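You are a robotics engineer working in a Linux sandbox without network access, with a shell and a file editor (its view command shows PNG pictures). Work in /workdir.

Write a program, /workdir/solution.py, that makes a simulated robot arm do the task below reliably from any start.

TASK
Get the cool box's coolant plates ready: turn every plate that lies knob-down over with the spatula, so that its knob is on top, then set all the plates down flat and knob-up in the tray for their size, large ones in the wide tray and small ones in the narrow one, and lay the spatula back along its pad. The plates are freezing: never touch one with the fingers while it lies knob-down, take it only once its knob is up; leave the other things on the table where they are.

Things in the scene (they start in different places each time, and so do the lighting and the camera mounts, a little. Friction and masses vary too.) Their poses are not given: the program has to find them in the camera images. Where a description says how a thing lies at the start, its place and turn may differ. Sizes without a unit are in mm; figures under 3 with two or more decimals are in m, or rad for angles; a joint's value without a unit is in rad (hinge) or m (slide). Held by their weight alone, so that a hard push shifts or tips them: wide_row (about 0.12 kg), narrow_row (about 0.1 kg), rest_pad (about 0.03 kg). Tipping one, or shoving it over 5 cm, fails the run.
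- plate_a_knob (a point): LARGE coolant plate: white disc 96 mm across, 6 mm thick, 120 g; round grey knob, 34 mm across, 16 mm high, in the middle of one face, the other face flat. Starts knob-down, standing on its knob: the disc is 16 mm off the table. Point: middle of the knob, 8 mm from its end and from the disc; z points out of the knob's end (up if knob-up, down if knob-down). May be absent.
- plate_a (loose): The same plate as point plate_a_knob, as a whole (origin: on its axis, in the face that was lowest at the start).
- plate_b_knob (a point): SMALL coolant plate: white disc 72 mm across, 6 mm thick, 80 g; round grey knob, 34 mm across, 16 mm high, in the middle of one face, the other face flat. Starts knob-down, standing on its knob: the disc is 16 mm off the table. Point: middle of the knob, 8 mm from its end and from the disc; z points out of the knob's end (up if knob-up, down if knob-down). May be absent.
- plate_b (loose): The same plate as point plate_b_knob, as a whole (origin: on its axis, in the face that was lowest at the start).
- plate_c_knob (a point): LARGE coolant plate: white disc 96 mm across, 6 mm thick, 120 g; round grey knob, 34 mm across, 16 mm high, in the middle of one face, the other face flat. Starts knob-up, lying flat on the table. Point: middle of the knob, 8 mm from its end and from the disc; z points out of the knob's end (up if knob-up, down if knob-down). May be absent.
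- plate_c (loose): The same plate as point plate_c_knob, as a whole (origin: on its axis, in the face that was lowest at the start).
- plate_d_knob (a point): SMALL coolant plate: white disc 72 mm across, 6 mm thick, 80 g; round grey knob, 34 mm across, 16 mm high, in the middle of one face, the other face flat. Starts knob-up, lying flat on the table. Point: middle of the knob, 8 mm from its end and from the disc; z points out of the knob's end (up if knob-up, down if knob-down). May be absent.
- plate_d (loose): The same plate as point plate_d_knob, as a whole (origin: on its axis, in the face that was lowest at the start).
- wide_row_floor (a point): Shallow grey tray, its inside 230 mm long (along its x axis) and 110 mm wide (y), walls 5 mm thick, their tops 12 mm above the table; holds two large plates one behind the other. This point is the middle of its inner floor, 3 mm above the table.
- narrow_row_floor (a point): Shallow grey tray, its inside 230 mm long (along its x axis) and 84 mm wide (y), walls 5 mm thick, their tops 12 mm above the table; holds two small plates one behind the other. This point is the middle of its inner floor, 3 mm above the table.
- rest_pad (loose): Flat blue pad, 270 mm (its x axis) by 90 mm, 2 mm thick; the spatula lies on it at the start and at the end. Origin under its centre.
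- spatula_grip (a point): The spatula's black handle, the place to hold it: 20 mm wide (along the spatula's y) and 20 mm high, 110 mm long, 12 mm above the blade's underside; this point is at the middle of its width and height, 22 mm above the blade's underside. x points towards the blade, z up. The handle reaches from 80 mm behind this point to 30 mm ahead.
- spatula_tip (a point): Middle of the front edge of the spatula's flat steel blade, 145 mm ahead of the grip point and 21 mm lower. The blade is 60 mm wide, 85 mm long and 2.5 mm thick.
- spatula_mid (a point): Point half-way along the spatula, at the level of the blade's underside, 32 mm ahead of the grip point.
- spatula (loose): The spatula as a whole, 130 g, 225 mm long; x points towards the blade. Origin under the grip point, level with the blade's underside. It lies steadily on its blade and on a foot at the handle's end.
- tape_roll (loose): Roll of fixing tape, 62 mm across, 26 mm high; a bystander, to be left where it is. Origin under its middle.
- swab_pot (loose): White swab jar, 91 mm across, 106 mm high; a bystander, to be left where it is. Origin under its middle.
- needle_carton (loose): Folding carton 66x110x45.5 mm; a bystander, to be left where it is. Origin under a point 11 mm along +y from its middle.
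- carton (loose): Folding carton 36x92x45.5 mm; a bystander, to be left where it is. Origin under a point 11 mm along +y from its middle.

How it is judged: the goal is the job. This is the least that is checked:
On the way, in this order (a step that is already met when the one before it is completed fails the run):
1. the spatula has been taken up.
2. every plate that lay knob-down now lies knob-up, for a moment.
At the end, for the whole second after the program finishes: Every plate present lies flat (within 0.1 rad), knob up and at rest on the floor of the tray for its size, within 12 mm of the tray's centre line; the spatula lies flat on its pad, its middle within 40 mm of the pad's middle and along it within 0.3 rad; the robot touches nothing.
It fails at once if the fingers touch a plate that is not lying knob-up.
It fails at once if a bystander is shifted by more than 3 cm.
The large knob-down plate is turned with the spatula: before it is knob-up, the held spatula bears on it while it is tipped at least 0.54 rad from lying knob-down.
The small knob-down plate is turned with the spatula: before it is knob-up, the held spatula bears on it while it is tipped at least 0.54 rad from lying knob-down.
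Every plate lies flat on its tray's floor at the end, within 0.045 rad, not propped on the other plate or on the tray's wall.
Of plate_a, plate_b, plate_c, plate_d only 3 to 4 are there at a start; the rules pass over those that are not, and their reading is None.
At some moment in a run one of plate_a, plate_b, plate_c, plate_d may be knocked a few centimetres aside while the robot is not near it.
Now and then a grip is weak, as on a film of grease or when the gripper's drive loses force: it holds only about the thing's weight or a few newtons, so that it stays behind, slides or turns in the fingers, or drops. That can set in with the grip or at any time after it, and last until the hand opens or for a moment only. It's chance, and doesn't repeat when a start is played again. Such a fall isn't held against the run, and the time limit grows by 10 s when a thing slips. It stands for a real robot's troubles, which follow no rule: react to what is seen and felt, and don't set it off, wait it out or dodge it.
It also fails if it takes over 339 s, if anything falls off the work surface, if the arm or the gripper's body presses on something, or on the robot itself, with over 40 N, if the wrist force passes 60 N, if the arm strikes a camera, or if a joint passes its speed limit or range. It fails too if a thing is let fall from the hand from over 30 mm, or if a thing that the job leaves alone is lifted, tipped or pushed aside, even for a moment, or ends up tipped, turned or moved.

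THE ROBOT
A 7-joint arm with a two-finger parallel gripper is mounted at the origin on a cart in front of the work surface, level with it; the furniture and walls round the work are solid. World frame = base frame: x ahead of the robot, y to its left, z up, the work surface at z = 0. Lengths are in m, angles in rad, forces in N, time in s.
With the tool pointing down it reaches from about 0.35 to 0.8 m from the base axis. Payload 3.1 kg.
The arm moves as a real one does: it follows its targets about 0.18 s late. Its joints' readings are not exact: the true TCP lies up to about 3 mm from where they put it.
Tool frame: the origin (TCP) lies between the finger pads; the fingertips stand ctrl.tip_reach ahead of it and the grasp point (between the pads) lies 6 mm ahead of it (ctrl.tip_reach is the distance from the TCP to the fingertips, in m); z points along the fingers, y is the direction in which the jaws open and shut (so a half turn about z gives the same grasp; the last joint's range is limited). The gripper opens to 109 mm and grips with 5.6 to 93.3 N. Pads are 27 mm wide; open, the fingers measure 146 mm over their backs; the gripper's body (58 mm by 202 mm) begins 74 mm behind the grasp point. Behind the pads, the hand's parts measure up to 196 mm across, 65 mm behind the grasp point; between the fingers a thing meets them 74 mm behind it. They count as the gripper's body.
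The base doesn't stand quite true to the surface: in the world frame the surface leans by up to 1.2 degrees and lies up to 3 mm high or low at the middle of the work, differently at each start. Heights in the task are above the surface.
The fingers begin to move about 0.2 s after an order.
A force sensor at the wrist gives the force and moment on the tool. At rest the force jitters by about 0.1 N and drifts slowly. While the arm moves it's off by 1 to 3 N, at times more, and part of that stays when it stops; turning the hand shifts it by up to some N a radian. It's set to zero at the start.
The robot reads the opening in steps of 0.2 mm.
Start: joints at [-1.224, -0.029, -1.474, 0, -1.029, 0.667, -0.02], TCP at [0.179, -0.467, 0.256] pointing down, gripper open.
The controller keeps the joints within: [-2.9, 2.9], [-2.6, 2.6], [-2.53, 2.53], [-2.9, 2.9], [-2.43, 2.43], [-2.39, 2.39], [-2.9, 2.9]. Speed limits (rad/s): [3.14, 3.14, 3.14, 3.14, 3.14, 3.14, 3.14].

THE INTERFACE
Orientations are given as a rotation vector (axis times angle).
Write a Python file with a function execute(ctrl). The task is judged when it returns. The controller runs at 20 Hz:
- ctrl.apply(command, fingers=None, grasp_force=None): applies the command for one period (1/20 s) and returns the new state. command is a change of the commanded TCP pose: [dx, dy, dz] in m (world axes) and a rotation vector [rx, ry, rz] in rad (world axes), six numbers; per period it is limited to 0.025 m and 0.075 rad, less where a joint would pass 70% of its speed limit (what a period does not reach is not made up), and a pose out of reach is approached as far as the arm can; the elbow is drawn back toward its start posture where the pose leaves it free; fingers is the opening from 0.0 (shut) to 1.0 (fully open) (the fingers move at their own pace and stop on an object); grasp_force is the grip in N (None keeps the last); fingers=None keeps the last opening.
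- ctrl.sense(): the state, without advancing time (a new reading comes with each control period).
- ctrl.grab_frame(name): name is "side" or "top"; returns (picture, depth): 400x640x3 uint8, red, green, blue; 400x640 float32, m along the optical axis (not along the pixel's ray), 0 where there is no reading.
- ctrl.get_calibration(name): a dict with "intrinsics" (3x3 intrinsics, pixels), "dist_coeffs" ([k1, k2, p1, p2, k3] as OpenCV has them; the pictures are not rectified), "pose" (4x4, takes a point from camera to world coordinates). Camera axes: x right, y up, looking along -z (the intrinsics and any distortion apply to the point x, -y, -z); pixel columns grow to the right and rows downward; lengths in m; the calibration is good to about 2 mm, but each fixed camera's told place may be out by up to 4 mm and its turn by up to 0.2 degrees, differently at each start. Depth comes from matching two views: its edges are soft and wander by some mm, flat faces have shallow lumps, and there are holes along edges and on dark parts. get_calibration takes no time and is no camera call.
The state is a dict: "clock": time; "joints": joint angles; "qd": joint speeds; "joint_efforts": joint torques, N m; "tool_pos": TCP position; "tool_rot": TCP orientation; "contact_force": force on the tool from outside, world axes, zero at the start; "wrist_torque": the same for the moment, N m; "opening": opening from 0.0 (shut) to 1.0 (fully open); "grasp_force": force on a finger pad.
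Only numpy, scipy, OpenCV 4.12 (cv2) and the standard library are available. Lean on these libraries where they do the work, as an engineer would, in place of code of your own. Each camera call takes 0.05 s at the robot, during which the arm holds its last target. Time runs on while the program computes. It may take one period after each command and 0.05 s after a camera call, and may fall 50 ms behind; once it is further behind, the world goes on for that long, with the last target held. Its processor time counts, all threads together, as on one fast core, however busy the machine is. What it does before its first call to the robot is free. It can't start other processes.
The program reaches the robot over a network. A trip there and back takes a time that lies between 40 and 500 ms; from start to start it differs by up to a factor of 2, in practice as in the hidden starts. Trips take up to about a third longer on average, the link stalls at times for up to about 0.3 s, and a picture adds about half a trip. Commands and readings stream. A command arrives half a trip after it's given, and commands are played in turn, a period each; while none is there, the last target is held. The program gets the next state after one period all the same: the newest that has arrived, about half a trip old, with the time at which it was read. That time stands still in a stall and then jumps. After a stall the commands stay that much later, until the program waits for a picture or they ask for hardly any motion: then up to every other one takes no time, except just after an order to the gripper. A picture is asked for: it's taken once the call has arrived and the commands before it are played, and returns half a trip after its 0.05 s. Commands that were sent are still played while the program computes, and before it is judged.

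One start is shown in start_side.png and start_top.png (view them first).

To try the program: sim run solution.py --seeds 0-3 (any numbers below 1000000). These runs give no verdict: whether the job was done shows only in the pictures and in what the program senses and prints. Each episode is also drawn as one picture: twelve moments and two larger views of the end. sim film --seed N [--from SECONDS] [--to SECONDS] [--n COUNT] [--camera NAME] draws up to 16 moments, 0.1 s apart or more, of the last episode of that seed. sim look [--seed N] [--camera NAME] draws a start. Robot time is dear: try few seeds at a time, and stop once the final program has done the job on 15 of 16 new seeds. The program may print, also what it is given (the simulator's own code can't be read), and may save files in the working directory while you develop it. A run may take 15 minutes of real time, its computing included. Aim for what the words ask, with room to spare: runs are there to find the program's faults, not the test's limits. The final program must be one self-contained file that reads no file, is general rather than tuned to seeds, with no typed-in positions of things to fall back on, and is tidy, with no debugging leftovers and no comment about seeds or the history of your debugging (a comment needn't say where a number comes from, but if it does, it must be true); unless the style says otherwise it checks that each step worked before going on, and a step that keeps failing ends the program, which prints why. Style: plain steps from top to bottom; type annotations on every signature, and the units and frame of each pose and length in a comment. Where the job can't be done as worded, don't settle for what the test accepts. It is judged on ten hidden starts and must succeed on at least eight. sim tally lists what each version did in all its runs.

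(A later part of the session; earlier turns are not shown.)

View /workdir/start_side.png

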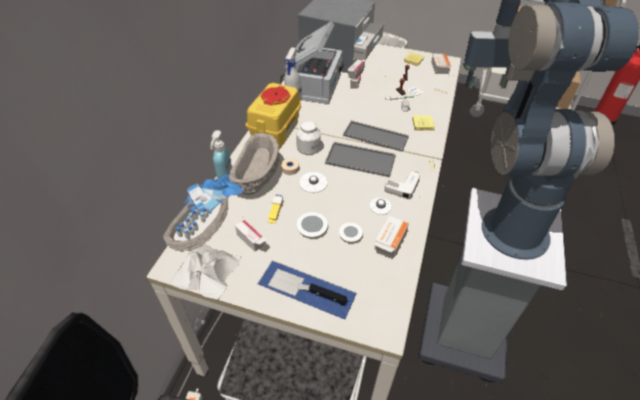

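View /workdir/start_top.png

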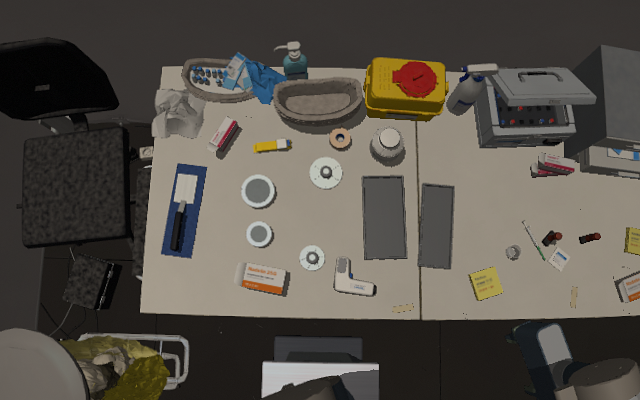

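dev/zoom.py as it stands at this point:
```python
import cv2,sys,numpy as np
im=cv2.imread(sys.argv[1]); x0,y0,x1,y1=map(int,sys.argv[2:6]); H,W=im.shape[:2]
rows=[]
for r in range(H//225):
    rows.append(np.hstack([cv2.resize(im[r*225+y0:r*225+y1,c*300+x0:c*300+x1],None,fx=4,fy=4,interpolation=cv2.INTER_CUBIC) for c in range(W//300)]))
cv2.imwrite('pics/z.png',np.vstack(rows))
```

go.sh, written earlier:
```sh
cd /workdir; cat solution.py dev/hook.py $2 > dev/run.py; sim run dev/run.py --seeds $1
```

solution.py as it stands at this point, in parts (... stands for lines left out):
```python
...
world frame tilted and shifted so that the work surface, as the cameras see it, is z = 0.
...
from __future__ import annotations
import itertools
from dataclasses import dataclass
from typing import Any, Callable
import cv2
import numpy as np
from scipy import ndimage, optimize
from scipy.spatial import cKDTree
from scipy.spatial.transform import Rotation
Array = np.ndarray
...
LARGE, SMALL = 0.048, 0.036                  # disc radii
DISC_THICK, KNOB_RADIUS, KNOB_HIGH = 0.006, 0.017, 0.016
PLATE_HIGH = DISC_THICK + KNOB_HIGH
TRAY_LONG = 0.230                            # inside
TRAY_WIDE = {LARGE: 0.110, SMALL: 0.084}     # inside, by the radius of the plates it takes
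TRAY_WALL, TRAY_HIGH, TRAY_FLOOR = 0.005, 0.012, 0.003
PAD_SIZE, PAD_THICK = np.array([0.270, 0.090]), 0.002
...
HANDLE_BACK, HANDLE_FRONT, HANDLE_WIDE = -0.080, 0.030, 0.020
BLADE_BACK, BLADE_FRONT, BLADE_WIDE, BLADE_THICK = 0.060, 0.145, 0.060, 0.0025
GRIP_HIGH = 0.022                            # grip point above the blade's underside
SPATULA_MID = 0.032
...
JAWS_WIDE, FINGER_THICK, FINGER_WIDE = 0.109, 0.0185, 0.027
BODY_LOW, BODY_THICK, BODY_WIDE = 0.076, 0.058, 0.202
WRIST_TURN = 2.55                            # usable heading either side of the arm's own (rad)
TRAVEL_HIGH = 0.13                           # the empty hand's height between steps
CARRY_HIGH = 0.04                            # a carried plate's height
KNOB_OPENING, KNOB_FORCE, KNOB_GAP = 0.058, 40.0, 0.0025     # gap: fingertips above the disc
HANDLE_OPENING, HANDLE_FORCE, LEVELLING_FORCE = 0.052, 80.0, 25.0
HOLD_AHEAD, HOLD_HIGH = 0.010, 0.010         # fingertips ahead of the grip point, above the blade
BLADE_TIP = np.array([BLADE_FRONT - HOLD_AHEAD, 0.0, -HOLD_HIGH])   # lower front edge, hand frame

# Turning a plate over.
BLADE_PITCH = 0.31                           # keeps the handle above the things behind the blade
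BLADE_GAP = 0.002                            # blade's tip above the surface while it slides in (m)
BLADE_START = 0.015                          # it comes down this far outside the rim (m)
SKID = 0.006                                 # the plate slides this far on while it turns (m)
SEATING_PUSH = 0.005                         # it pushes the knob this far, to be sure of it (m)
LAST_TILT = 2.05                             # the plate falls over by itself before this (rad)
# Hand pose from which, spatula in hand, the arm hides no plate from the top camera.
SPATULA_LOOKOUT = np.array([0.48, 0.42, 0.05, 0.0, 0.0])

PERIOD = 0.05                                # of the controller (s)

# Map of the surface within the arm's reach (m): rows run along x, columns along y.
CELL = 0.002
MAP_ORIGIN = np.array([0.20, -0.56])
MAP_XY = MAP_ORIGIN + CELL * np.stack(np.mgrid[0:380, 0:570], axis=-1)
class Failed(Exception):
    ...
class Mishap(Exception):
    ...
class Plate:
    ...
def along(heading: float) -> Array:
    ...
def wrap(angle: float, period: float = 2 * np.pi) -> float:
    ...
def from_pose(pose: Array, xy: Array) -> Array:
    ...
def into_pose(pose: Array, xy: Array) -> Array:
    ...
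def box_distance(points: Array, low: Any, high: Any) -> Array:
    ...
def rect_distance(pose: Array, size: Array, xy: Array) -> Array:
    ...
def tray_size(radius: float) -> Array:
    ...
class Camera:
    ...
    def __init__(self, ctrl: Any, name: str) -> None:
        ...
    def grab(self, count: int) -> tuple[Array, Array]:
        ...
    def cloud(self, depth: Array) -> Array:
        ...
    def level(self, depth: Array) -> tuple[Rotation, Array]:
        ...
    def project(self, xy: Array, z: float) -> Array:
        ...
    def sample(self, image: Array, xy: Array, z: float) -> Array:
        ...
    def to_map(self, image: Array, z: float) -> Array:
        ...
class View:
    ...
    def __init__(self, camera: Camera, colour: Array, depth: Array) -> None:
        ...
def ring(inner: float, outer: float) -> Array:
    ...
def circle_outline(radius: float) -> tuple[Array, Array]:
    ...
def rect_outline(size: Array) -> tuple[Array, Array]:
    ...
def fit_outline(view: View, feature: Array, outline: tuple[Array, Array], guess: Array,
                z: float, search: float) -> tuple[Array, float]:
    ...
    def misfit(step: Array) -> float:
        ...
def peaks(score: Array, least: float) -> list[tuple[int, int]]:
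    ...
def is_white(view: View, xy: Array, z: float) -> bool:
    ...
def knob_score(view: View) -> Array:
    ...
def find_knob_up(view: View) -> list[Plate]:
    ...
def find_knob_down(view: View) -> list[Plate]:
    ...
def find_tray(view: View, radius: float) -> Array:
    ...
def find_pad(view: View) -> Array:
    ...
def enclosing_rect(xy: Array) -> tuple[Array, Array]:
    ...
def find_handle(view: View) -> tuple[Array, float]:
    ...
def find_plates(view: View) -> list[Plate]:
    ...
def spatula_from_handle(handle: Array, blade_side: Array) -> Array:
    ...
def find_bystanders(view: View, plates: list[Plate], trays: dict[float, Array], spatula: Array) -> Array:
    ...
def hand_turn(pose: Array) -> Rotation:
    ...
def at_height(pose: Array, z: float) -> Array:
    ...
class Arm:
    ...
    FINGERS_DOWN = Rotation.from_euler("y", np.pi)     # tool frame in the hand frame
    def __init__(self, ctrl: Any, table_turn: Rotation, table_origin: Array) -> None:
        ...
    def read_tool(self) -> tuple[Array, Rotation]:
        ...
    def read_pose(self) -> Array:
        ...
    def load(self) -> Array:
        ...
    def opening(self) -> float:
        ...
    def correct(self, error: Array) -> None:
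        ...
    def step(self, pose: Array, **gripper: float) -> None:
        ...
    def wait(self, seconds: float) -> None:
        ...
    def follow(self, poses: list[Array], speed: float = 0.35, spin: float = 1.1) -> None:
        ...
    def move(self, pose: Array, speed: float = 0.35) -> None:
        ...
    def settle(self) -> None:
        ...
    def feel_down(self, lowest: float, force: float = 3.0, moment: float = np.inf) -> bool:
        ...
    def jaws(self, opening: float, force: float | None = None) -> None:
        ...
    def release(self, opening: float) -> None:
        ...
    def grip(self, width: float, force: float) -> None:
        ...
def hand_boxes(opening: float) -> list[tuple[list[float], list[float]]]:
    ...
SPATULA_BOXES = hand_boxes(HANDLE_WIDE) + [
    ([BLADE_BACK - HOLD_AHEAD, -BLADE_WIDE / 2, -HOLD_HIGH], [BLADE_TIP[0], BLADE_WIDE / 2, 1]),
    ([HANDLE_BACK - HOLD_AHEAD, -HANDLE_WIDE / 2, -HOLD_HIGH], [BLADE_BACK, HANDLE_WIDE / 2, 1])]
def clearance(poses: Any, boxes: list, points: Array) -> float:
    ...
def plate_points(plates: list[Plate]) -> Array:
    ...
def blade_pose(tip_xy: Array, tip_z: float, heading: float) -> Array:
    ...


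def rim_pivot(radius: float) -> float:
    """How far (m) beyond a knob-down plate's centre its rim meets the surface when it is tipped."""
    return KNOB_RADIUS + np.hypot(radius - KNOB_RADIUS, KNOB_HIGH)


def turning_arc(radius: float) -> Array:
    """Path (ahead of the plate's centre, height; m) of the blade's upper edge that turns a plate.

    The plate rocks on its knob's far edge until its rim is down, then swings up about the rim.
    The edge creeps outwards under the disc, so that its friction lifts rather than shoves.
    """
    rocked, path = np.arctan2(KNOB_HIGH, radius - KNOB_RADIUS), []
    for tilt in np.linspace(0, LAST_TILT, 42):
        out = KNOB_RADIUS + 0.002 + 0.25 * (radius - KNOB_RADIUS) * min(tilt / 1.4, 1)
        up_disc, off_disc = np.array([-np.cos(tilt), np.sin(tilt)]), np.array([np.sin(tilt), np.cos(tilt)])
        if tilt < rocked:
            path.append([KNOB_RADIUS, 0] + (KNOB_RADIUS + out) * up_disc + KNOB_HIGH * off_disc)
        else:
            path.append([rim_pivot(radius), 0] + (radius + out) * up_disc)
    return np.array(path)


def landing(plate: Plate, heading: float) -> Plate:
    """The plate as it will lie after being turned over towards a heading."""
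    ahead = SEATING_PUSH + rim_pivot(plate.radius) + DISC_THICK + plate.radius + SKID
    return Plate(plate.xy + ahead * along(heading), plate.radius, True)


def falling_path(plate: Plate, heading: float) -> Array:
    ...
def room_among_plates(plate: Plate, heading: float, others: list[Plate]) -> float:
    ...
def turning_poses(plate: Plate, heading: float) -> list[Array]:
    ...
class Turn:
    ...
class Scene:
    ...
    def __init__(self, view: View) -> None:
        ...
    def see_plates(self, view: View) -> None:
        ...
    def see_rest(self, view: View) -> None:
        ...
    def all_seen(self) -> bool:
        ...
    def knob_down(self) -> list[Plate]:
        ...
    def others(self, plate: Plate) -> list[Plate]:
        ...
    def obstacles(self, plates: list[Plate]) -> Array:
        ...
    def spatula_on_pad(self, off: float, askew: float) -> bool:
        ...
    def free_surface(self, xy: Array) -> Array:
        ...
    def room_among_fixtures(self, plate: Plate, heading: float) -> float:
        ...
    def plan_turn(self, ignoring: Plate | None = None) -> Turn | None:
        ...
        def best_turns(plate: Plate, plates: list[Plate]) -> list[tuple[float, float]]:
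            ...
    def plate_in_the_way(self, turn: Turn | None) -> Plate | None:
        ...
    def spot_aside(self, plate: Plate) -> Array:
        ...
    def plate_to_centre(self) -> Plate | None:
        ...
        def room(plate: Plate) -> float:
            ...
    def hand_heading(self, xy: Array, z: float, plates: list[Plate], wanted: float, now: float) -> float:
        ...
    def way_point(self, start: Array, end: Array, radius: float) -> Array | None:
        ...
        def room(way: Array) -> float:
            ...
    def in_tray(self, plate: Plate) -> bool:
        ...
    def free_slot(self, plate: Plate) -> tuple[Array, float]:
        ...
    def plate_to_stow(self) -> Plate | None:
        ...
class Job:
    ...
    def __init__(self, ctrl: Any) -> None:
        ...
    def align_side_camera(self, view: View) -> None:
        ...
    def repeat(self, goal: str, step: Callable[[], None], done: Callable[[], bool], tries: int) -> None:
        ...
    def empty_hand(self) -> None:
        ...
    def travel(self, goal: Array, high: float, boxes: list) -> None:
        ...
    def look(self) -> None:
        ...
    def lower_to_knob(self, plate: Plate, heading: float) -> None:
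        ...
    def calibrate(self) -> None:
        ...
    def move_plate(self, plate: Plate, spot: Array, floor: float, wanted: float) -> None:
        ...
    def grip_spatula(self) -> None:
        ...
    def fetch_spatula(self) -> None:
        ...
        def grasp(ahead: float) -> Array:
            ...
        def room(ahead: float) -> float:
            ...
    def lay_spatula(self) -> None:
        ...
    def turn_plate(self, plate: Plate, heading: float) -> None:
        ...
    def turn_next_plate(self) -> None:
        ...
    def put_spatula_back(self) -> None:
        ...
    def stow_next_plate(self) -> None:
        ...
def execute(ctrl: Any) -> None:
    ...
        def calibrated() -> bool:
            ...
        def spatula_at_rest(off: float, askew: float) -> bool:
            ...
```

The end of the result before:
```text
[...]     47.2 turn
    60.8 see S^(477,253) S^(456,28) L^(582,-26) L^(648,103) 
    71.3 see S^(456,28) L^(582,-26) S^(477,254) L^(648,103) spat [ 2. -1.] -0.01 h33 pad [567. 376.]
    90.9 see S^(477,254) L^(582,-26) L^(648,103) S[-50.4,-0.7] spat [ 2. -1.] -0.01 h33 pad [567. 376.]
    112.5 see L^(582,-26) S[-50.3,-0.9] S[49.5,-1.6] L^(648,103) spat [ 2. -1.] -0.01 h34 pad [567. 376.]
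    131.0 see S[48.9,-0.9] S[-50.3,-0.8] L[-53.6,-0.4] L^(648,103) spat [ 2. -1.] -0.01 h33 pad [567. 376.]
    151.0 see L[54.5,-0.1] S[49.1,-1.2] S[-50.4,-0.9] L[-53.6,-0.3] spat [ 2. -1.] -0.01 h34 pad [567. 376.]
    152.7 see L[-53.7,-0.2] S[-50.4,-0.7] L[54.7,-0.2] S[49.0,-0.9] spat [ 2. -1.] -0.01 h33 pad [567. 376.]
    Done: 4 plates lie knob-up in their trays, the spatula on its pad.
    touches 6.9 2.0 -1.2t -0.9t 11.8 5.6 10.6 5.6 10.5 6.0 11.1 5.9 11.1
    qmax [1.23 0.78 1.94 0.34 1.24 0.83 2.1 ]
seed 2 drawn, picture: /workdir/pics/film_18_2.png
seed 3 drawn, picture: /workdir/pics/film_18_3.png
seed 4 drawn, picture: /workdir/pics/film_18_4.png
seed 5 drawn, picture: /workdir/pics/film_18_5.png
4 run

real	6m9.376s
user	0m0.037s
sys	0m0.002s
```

```bash
cd /workdir; sim film --seed 4 --from 41.8 --to 45.6 --n 16 --camera side; sim film --seed 3 --from 102.3 --to 106 --n 16 --camera side; sim film --seed 3 --from 102.3 --to 106 --n 4 --camera foo; python3 dev/zoom.py pics/part_3_4.png 105 85 195 165; cp pics/z.png pics/a.png;  python3 dev/zoom.py pics/part_4_3.png 125 85 215 165
python3 - <<'E'
import pickle,numpy as np
np.set_printoptions(suppress=True,linewidth=200,precision=3)
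T=np.array(pickle.load(open('data/r_514_358.pkl','rb'))['trace'])
print(T[(T[:,0]>41.5)&(T[:,0]<45.5)][::2,:14])
print(T[(T[:,0]>29.5)&(T[:,0]<36)][::4,:14])
E
```

View /workdir/pics/a.png

View /workdir/pics/z.png

```text
picture: /workdir/pics/part_3_4.png
picture: /workdir/pics/part_4_3.png
[[41.517  0.581  0.334  0.051 -1.2    0.31   0.02  79.931 -0.717  0.292  4.32  -0.697 -0.049 -0.013]
 [41.617  0.582  0.332  0.051 -1.2    0.31   0.02  79.931 -0.128  0.11   2.171 -0.673 -0.216  0.009]
 [41.708  0.583  0.329  0.051 -1.2    0.31   0.02  79.933  0.294  0.168 -0.268 -0.551 -0.322  0.021]
 [41.8    0.584  0.325  0.051 -1.2    0.31   0.02  79.932  0.439  0.126 -1.429 -0.538 -0.281  0.015]
 [41.917  0.586  0.322  0.051 -1.2    0.31   0.02  79.932 -0.172  0.137 -0.93  -0.539 -0.248  0.018]
 [42.017  0.587  0.318  0.051 -1.2    0.31   0.02  79.932 -0.136  0.389 -0.968 -0.555 -0.264  0.01 ]
 [42.117  0.588  0.314  0.051 -1.2    0.31   0.02  79.933  0.179 -0.533 -1.16  -0.557 -0.252  0.013]
 [42.217  0.59   0.311  0.051 -1.2    0.31   0.02  79.931  0.3   -0.035 -1.241 -0.561 -0.262  0.012]
 [42.317  0.591  0.307  0.051 -1.2    0.31   0.02  79.933  0.472  0.215 -1.1   -0.556 -0.263  0.003]
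 [42.408  0.593  0.303  0.051 -1.2    0.31   0.02  79.931  0.151  0.352 -1.337 -0.537 -0.259 -0.001]
 [42.508  0.594  0.301  0.051 -1.2    0.31   0.02  79.932  0.328  0.081 -1.33  -0.56  -0.271 -0.002]
 [42.617  0.594  0.299  0.051 -1.2    0.31   0.02  79.932 -0.069 -0.622 -1.131 -0.562 -0.249 -0.007]
 [42.717  0.594  0.299  0.051 -1.2    0.31   0.02  79.932  1.082 -0.334 -1.29  -0.564 -0.276 -0.001]
 [42.817  0.594  0.299  0.052 -1.2    0.31   0.02  79.932  0.391  0.04  -1.01  -0.442 -0.204 -0.02 ]
 [42.9    0.594  0.299  0.054 -1.2    0.31   0.02  79.932  0.272  0.516 -1.077 -0.45  -0.222  0.019]
 [43.008  0.594  0.3    0.059 -1.2    0.31   0.02  79.931  0.277  0.166 -1.414 -0.44  -0.241  0.004]
 [43.117  0.594  0.3    0.064 -1.2    0.31   0.02  79.933  0.605  0.389 -1.633 -0.467 -0.275  0.005]
 [43.217  0.595  0.298  0.07  -1.2    0.31   0.02  79.932 -0.182 -0.2   -2.489 -0.513 -0.277 -0.005]
 [43.317  0.596  0.295  0.074 -1.2    0.31   0.02  79.932 -0.384 -0.527 -2.443 -0.59  -0.235  0.034]
 [43.417  0.598  0.291  0.079 -1.2    0.31   0.02  79.932 -0.286 -0.517 -1.021 -0.562 -0.268  0.001]
 [43.517  0.599  0.286  0.083 -1.2    0.31   0.02  79.933 -0.265 -0.126 -1.453 -0.471 -0.256  0.003]
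 [43.617  0.601  0.283  0.087 -1.2    0.31   0.02  79.932  0.036  0.26  -1.531 -0.504 -0.22  -0.002]
 [43.717  0.602  0.279  0.091 -1.2    0.31   0.02  79.932  1.07   0.69  -1.684 -0.504 -0.236 -0.012]
 [43.817  0.604  0.275  0.095 -1.2    0.31   0.02  79.932  1.507  0.436 -1.743 -0.553 -0.26   0.017]
 [43.9    0.606  0.27   0.098 -1.2    0.31   0.02  79.932  0.894 -0.708 -2.91  -0.516 -0.247  0.002]
 [44.008  0.608  0.265  0.101 -1.2    0.31   0.02  79.932  0.88   0.563 -1.437 -0.501 -0.227  0.008]
 [44.117  0.61   0.26   0.103 -1.2    0.31   0.02  79.932  0.857 -0.056 -0.932 -0.496 -0.224 -0.016]
 [44.217  0.612  0.255  0.105 -1.2    0.31   0.02  79.932 -0.017 -0.225 -2.153 -0.473 -0.236  0.004]
 [44.317  0.614  0.249  0.106 -1.2    0.31   0.02  79.932 -0.715  0.449 -2.314 -0.49  -0.24  -0.007]
 [44.417  0.616  0.244  0.106 -1.2    0.31   0.02  79.932 -0.092  0.462 -2.059 -0.518 -0.247  0.005]
 [44.517  0.618  0.238  0.106 -1.2    0.31   0.02  79.932  0.035 -0.254 -1.04  -0.513 -0.225  0.017]
 [44.617  0.62   0.233  0.105 -1.2    0.31   0.02  79.932  0.577  0.202 -1.32  -0.5   -0.265 -0.005]
 [44.717  0.622  0.227  0.104 -1.2    0.31   0.02  79.933  0.066  0.039 -1.579 -0.532 -0.251  0.017]
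 [44.817  0.624  0.222  0.102 -1.2    0.31   0.02  79.931 -0.137  0.506 -1.725 -0.537 -0.241  0.009]
 [44.917  0.625  0.219  0.1   -1.2    0.31   0.02  79.932 -0.167  0.646 -1.133 -0.534 -0.24   0.013]
 [45.008  0.626  0.218  0.1   -1.2    0.31   0.02  79.932 -0.471  0.21  -1.225 -0.553 -0.262  0.011]
 [45.108  0.626  0.218  0.1   -1.2    0.31   0.02  79.931  0.565 -0.32   0.363 -0.734 -0.322  0.018]
 [45.217  0.626  0.218  0.1   -1.2    0.31   0.02  79.931  0.354 -1.098  1.864 -0.915 -0.399  0.015]
 [45.317  0.626  0.218  0.1   -1.2    0.31   0.02  79.93   0.861 -1.545  3.025 -1.03  -0.445  0.018]
 [45.417  0.626  0.219  0.1   -1.199  0.31   0.02  79.931  0.868 -1.496  3.143 -1.07  -0.434  0.015]]
[[29.508  0.499  0.367  0.007  0.058  0.     0.052  0.     1.14  -0.54  -0.25   0.026 -0.056 -0.02 ]
 [29.692  0.499  0.367  0.006  0.058  0.     0.052  0.     1.492 -0.533 -0.004  0.011 -0.076  0.004]
 [29.908  0.499  0.367  0.004  0.058  0.     0.052  0.     1.283 -0.611  0.061  0.01  -0.062 -0.025]
 [30.108  0.499  0.367  0.003  0.058  0.     0.052  0.     1.115 -0.337  0.12   0.017 -0.077 -0.015]
 [30.308  0.499  0.367  0.001  0.058  0.     0.052  0.     1.276 -0.247 -0.177  0.013 -0.079 -0.017]
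 [30.5    0.499  0.367 -0.     0.058  0.     0.052  0.     1.309  0.072 -0.271  0.025 -0.075 -0.002]
 [30.708  0.499  0.367  0.002  0.058  0.     0.052  4.65  -0.31  -0.822  9.185 -0.502  0.277 -0.056]
 [30.908  0.499  0.367  0.007  0.058  0.     0.052  5.749 -0.731 -0.516 11.268 -0.629  0.395 -0.073]
 [31.108  0.499  0.367  0.012  0.058  0.     0.052  0.4    1.538  0.222  0.424 -0.006 -0.114 -0.003]
 [31.308  0.499  0.367  0.012  0.058  0.     0.052  0.     1.039 -0.993  0.915  0.028 -0.079 -0.013]
 [31.508  0.499  0.367  0.012  0.058  0.     0.052  0.     0.793 -0.469  0.41   0.012 -0.078  0.002]
 [31.708  0.499  0.367  0.012  0.058  0.     0.052  0.     1.081 -0.276  0.214  0.006 -0.089 -0.025]
 [31.908  0.499  0.367  0.012  0.058  0.     0.049  0.     1.079 -0.617 -0.186  0.003 -0.077 -0.009]
 [32.108  0.499  0.367  0.012  0.058  0.     0.02  79.844  0.803 -0.854 -0.823 -0.018 -0.131 -0.024]
 [32.308  0.499  0.367  0.012  0.058  0.     0.02  79.842  1.14  -0.206 -0.49   0.086 -0.13  -0.029]
 [32.508  0.499  0.367  0.013  0.058  0.     0.02  79.842  1.037 -0.137 -0.622  0.085 -0.161 -0.038]
 [32.7    0.499  0.367  0.03   0.058  0.     0.02  79.842  1.319 -0.179 -0.607  0.072 -0.171  0.013]
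 [32.9    0.499  0.367  0.058  0.058  0.     0.02  79.841  0.123 -1.09  -2.898 -0.005 -0.087 -0.02 ]
 [33.1    0.499  0.367  0.083  0.058  0.     0.02  79.842  0.767 -0.495 -0.567  0.036 -0.107 -0.007]
 [33.308  0.499  0.367  0.09   0.058  0.     0.02  79.84   2.137 -0.418 -0.11   0.003 -0.083 -0.015]
 [33.508  0.495  0.377  0.09   0.048  0.     0.02  79.842  1.062  0.384 -0.249  0.041 -0.12  -0.021]
 [33.708  0.483  0.41   0.09   0.011  0.     0.02  79.842  1.789 -1.988 -1.082 -0.158 -0.118 -0.007]
 [33.842  0.48   0.42   0.09   0.     0.     0.02  79.842  3.224 -0.286 -1.28  -0.126 -0.182 -0.01 ]
 [34.092  0.48   0.42   0.09   0.     0.     0.02  79.841  0.577  1.328 -2.397  0.205 -0.037 -0.016]
 [35.967  0.48   0.42   0.091  0.     0.     0.02  79.843  1.086 -0.477 -1.326  0.014 -0.083 -0.004]]
refused: cameras: side, top
```

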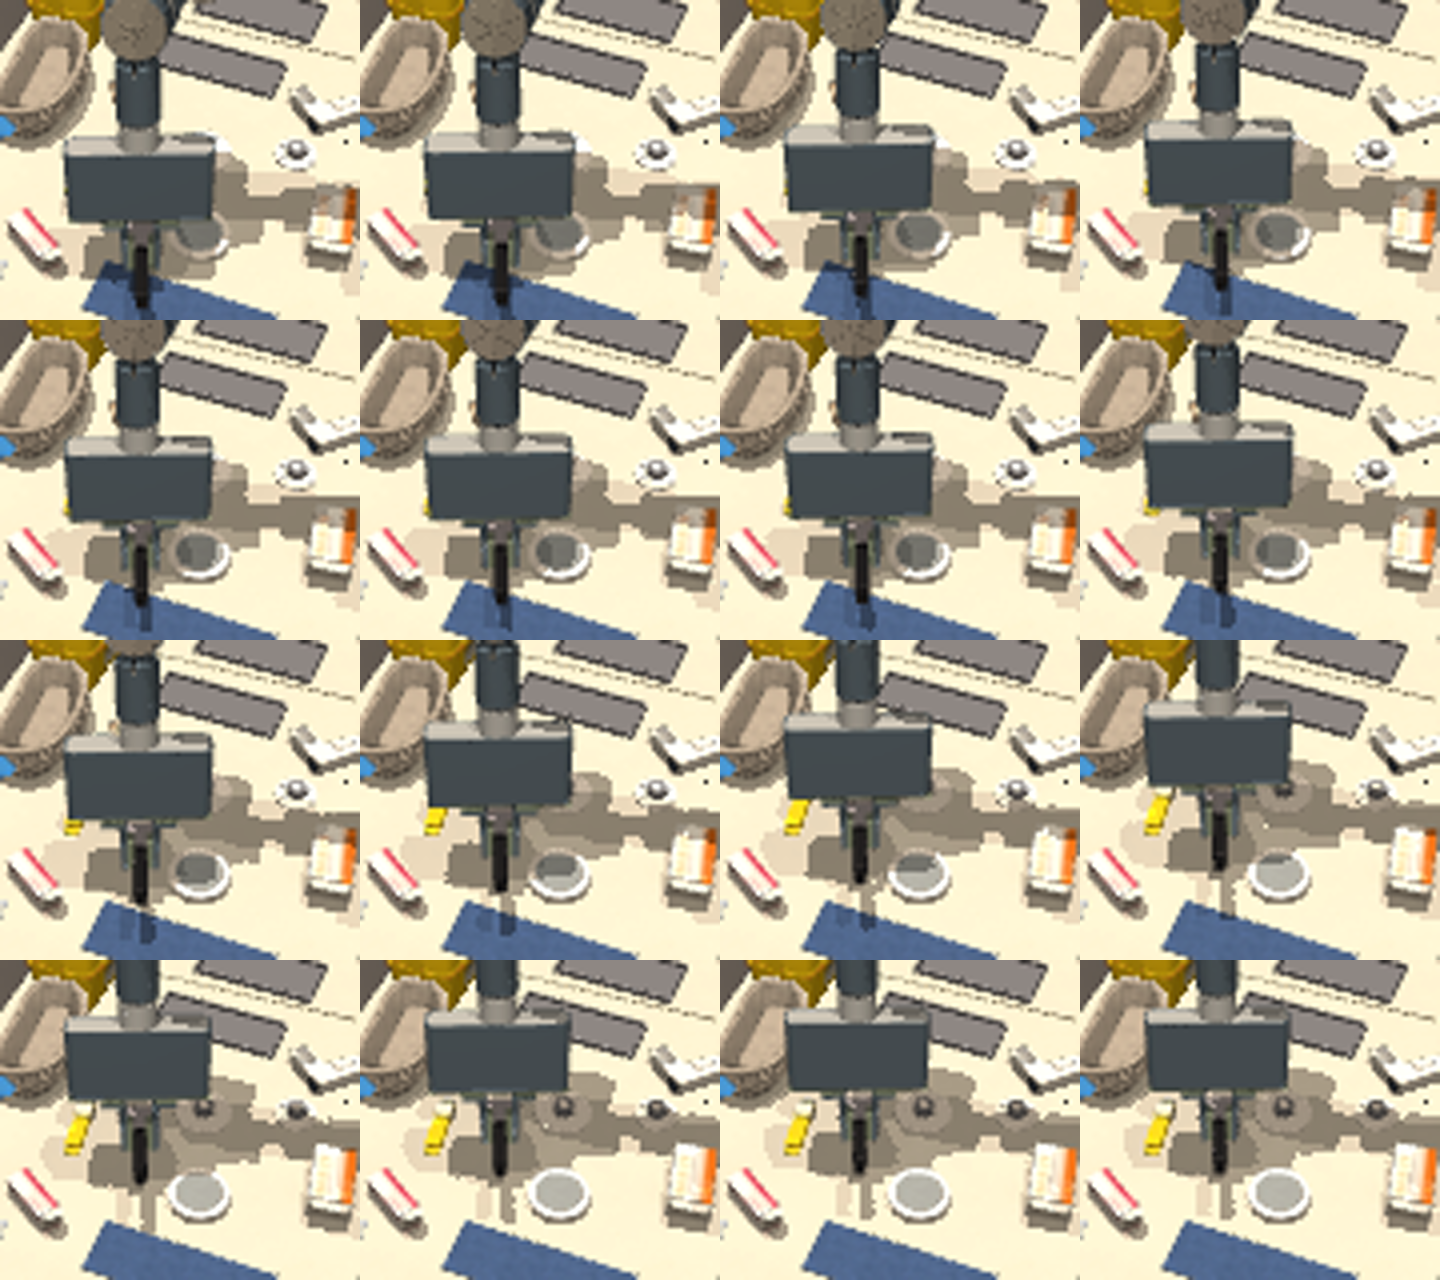

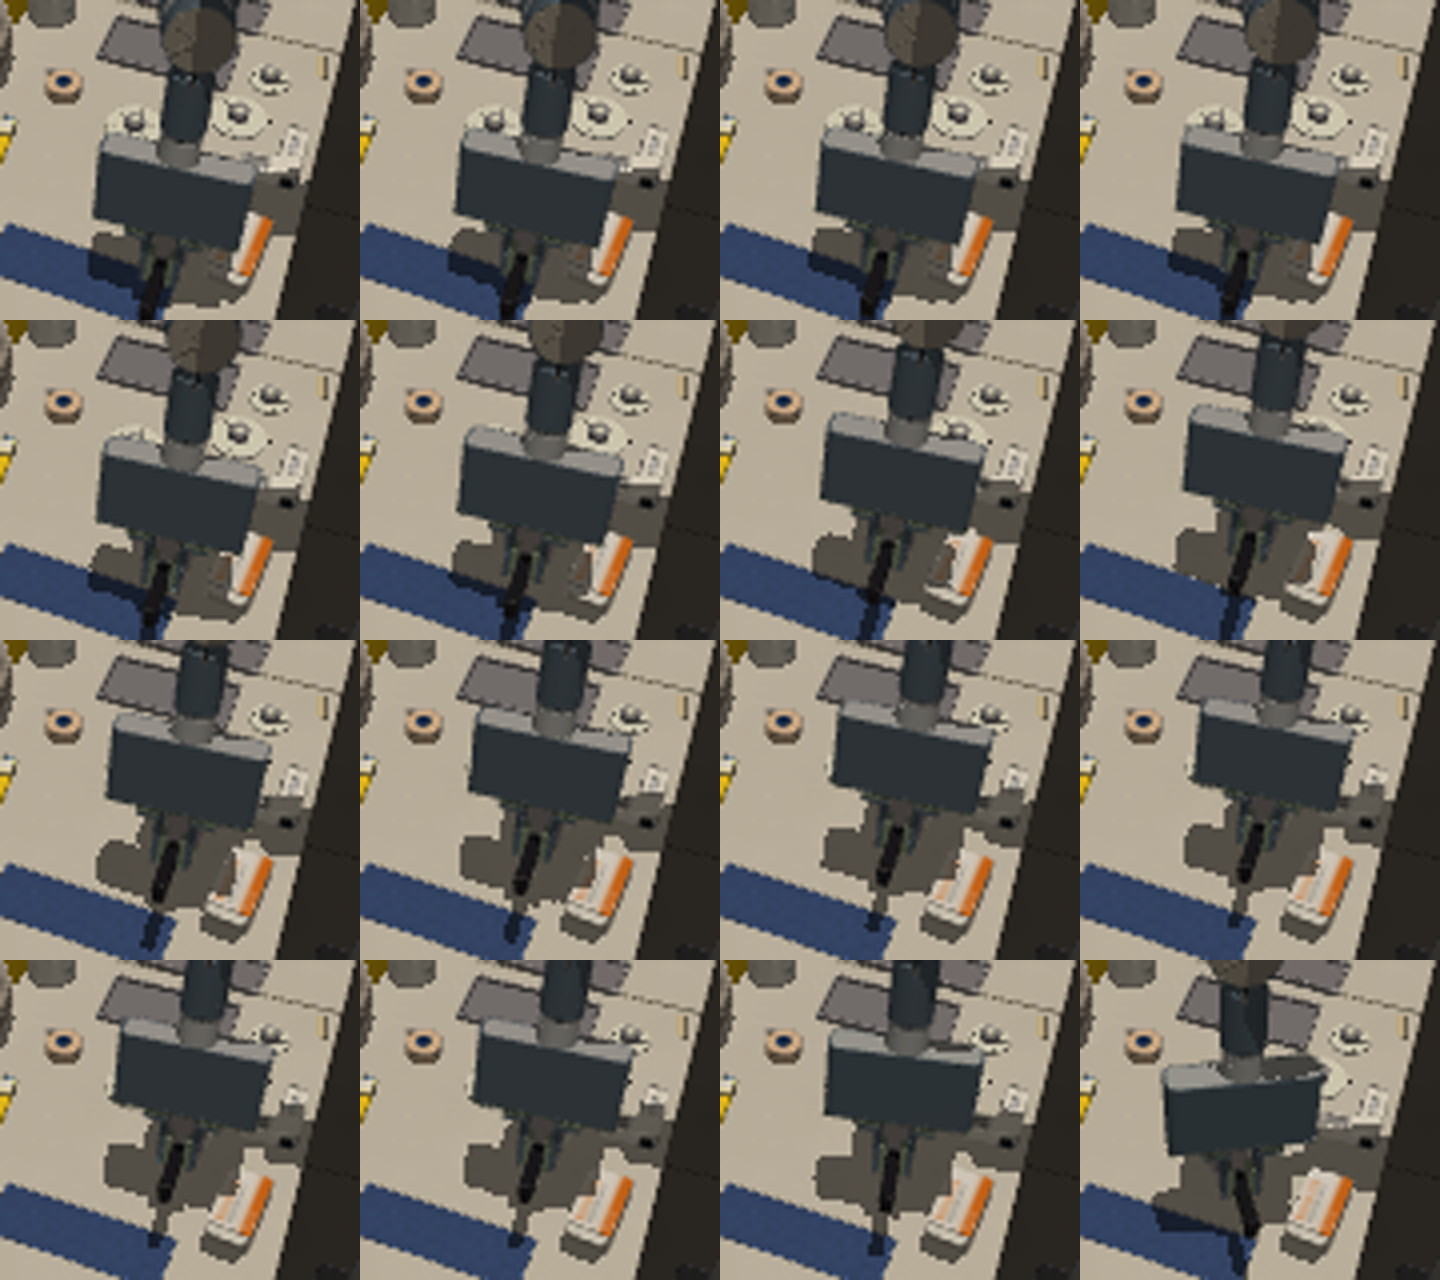

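```bash
cd /workdir; python3 - <<'E'
s=open('solution.py').read()
a=s.index("def turning_arc("); b=s.index("def landing(")
s=s[:a]+'''def turning_arc(radius: float) -> Array:
    """Path (ahead of the plate's centre, height; m) of the blade's upper edge that turns a plate.

    The plate rocks on its knob's far edge until its rim is down, then swings up about the rim.
    The edge creeps outwards under the disc, so that its friction lifts rather than shoves.
    Once the plate is upright the edge goes on level, clear above the knob, until the plate falls.
    """
    rocked, path = np.arctan2(KNOB_HIGH, radius - KNOB_RADIUS), []
    for tilt in np.linspace(0, np.pi / 2, 32):
        out = np.interp(tilt, [0, np.pi / 2], [KNOB_RADIUS + 0.002, 0.8 * radius])    # from the axis
        up_disc, off_disc = np.array([-np.cos(tilt), np.sin(tilt)]), np.array([np.sin(tilt), np.cos(tilt)])
        if tilt < rocked:
            path.append([KNOB_RADIUS, 0] + (KNOB_RADIUS + out) * up_disc + KNOB_HIGH * off_disc)
        else:
            path.append([rim_pivot(radius), 0] + (radius + out) * up_disc)
    return np.array(path + [path[-1] + [TOPPLING_PUSH, 0]])


'''+s[b:]
s=s.replace("LAST_TILT = 2.05                             # the plate falls over by itself before this (rad)","TOPPLING_PUSH = 0.036                        # it goes this far on when the plate is upright (m)")
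s=s.replace("BLADE_GAP = 0.002 ","BLADE_GAP = 0.003 ")
open('solution.py','w').write(s)
E
cat > dev/fliponly.py <<'E'

def _stop(j): raise Failed('dev: flips only')
Job.put_spatula_back=_stop
E
time bash dev/go.sh 2-7 dev/fliponly.py | grep -v -e peaks -e qmax -e drawn
```

```text
seed 2: ran (49.59 s, 2.75 s of it while the program computed)
  printed:
    1.1 see S^(452,-48) L^(617,39) Sv(604,148) spat [4. 2.] 0.09 h34 pad [526. 364.]
    tag 526_364
    21.2 see S^(452,-48) L^(620,42) Sv(604,148) spat [4. 2.] 0.09 h34 pad [526. 364.]
    21.2 cal [-3.0931 -2.7906 -4.8583]
    21.2 plan None (0.036, 0.7, 17, array([676., 209.]))
    34.4 see S^(452,-48) L^(620,42) Sv(604,148) 
    34.4 plan None (0.036, 0.7, 17, array([676., 209.]))
    34.4 turn
    47.5 see L^(620,42) S^(452,-48) S^(670,209) 
    Stopped: dev: flips only.
    touches 1.1 2.2 -0.5t
seed 3: ran (109.69 s, 10.71 s of it while the program computed)
  printed:
    1.1 see S^(582,-16) L^(465,19) Lv(596,143) Sv(448,188) spat [1. 2.] -0.03 h33 pad [553. 337.]
    tag 553_337
    20.9 see S^(582,-16) L^(465,18) Lv(596,143) Sv(448,188) spat [2. 2.] -0.03 h34 pad [553. 337.]
    20.9 cal [-0.3631  1.5054 -2.7056]
    20.9 plan None (0.048, 0.8, -9, array([677., 226.]))
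    20.9 plan [ 0.5824 -0.0163] (0.048, -1.6, -9, array([592.,  26.]))
    20.9 plan [0.465  0.0179] (0.048, 0.8, 8, array([677., 226.]))
    42.9 see S^(565,37) L^(410,-50) Lv(596,143) Sv(448,188) spat [2. 2.] -0.03 h33 pad [553. 337.]
    42.9 plan None (0.036, -1.5, -1, array([454.,  94.]))
    42.9 plan [0.5647 0.0372] (0.048, -1.8, 14, array([569.,  29.]))
    42.9 plan [ 0.4105 -0.0499] (0.036, -1.5, -1, array([454.,  94.]))
    65.5 see L^(410,-50) S^(381,-161) Lv(596,143) Sv(448,188) spat [1. 2.] -0.03 h34 pad [553. 337.]
    65.5 plan None (0.048, -1.8, 15, array([569.,  29.]))
    79.3 see S^(381,-161) L^(410,-50) Lv(596,143) Sv(448,188) 
    79.3 plan None (0.048, -1.8, 15, array([569.,  29.]))
    79.3 turn
    94.3 see L^(566,37) L^(410,-50) S^(381,-161) Sv(448,188) 
    94.3 plan None (0.036, -1.5, 14, array([454.,  94.]))
    94.3 turn
    107.5 see S^(381,-161) L^(567,37) L^(410,-50) S^(457,98) 
    Stopped: dev: flips only.
    touches 3.3 6.0 8.0 5.3 7.1 2.7 -0.5t -0.3t
seed 4: ran (61.81 s, 4.38 s of it while the program computed)
  printed:
    1.0 see S^(427,4) L^(580,49) Lv(526,228) Sv(644,171) spat [ 7. 10.] 0.09 h32 pad [514. 358.]
    tag 514_358
    20.4 see S^(427,4) L^(576,51) Lv(526,228) Sv(644,171) spat [ 7. 10.] 0.09 h32 pad [514. 359.]
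    20.4 cal [ 4.0207 -2.1453 -1.0478]
    20.4 plan None (0.036, -1.2, 20, array([679.,  82.]))
    33.8 see S^(427,4) L^(576,51) Lv(526,228) Sv(644,171) 
    33.8 plan None (0.036, -1.2, 20, array([679.,  82.]))
    33.8 turn
    47.2 see S^(679,89) S^(427,4) L^(576,51) Lv(526,228) 
    47.2 plan None (0.048, -0.3, 16, array([638., 194.]))
    47.2 turn
    59.7 see S^(679,89) S^(427,4) L^(576,51) L^(633,196) 
    Stopped: dev: flips only.
    touches 5.0 2.0 -1.5t -1.5t
seed 5: ran (63.91 s, 4.48 s of it while the program computed)
  printed:
    1.0 see S^(444,55) L^(582,-27) Lv(628,214) Sv(511,172) spat [10.  6.] -0.02 h33 pad [567. 376.]
    tag 567_376
    19.8 see S^(444,55) L^(582,-26) Lv(628,214) Sv(511,172) spat [10.  6.] -0.02 h33 pad [567. 376.]
    19.8 cal [ 0.2331 -1.26    0.9452]
    19.8 plan None (0.048, -1.4, 35, array([648.,  98.]))
    33.4 see S^(444,55) L^(582,-26) Lv(628,214) Sv(510,172) 
    33.4 plan None (0.048, -1.4, 35, array([648.,  99.]))
    33.4 turn
    47.7 see S^(444,55) L^(582,-26) L^(649,106) Sv(510,172) 
    47.7 plan None (0.036, 2.1, 35, array([463., 254.]))
    47.7 turn
    61.9 see S^(455,28) S^(462,247) L^(582,-26) L^(649,106) 
    Stopped: dev: flips only.
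    touches 6.9 2.0 -1.1t -0.9t
seed 6: ran (66.13 s, 4.33 s of it while the program computed)
  printed:
    1.4 see S^(523,2) L^(637,-37) Lv(495,136) Sv(629,181) spat [10.  4.] -0.08 h32 pad [524. 382.]
    tag 524_382
    22.2 see S^(523,1) L^(640,-37) Lv(506,181) Sv(630,181) spat [10.  4.] -0.08 h32 pad [524. 382.]
    22.2 cal [-2.9317  0.2729 -2.7564]
    22.2 plan None (0.036, -1.3, 12, array([655.,  90.]))
    36.3 see S^(523,2) L^(640,-37) Lv(506,181) Sv(629,181) 
    36.3 plan None (0.036, -1.3, 11, array([655.,  90.]))
    36.3 turn
    49.9 see S^(523,2) L^(640,-37) S^(657,96) Lv(506,181) 
    49.9 plan None (0.048, 0.7, 10, array([595., 256.]))
    49.9 turn
    63.8 see S^(523,2) S^(657,96) L^(640,-37) L^(590,254) 
    Stopped: dev: flips only.
    touches 3.2 3.0 0.4t 0.7t
seed 7: ran (119.89 s, 18.01 s of it while the program computed)
  printed:
    1.1 see S^(441,50) L^(584,46) Lv(681,183) Sv(481,159) spat [ 423. -573.] 1.61 h52 pad [500. 439.]
    tag 500_439
    21.0 see S^(441,50) L^(586,48) Lv(681,183) Sv(481,159) spat [-3.  3.] 0.11 h32 pad [500. 439.]
    21.0 cal [-1.9138 -1.9245 -2.9066]
    21.0 plan None (0.036, 1.8, 1, array([460., 251.]))
    21.0 plan [0.4411 0.0496] (0.036, 1.4, 1, array([498., 252.]))
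    21.0 plan [0.5863 0.0476] (0.036, -1.2, 1, array([516.,  70.]))
    35.8 see S^(441,50) L^(586,48) Lv(681,183) Sv(447,141) 
    35.8 plan None (0.048, -1.5, -19, array([689.,  66.]))
    35.8 plan [0.4411 0.0496] (0.048, -1.5, -2, array([689.,  66.]))
    35.8 plan [0.5864 0.0476] (0.048, -1.5, -19, array([689.,  66.]))
    49.8 see S^(441,50) L^(586,48) Lv(681,183) Sv(447,141) spat [ 2. -2.] 0.00 h33 pad [500. 439.]
    49.8 plan None (0.048, -1.5, -19, array([690.,  66.]))
    49.8 plan [0.4411 0.0496] (0.048, -1.5, -2, array([690.,  66.]))
    49.8 plan [0.5864 0.0475] (0.048, -1.5, -19, array([690.,  66.]))
    71.8 see L^(586,48) S^(361,-221) Lv(681,183) Sv(447,141) spat [ 2. -1.] 0.00 h32 pad [500. 439.]
    71.8 plan None (0.048, -1.5, -2, array([690.,  66.]))
    71.8 plan [0.5864 0.0476] (0.048, -1.5, -2, array([690.,  66.]))
    71.8 plan [ 0.361  -0.2206] (0.048, -1.5, -2, array([690.,  66.]))
    86.9 see L^(586,48) S^(361,-221) Lv(681,183) Sv(447,141) 
    86.9 plan None (0.048, -1.5, -2, array([689.,  66.]))
    86.9 plan [0.5864 0.0475] (0.048, -1.5, -2, array([689.,  66.]))
    86.9 plan [ 0.361  -0.2206] (0.048, -1.5, -2, array([689.,  66.]))
    86.9 turn
    103.2 see L^(586,48) L^(691,71) S^(361,-221) Sv(447,141) 
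    103.2 plan None (0.036, 1.3, -2, array([472., 232.]))
    103.2 plan [0.5862 0.0476] (0.036, 1.3, -2, array([472., 232.]))
    103.2 plan [0.6906 0.0705] (0.036, 1.3, -2, array([472., 232.]))
    103.2 plan [ 0.361  -0.2206] (0.036, 1.3, -2, array([472., 232.]))
    103.2 turn
    117.7 see S^(470,229) L^(586,48) L^(691,71) S^(361,-221) 
    Stopped: dev: flips only.
    touches 3.1 2.0 11.8 6.0 8.6 1.9 -1.3t -0.0t
6 run

real	4m20.568s
user	0m0.043s
sys	0m0.011s
```

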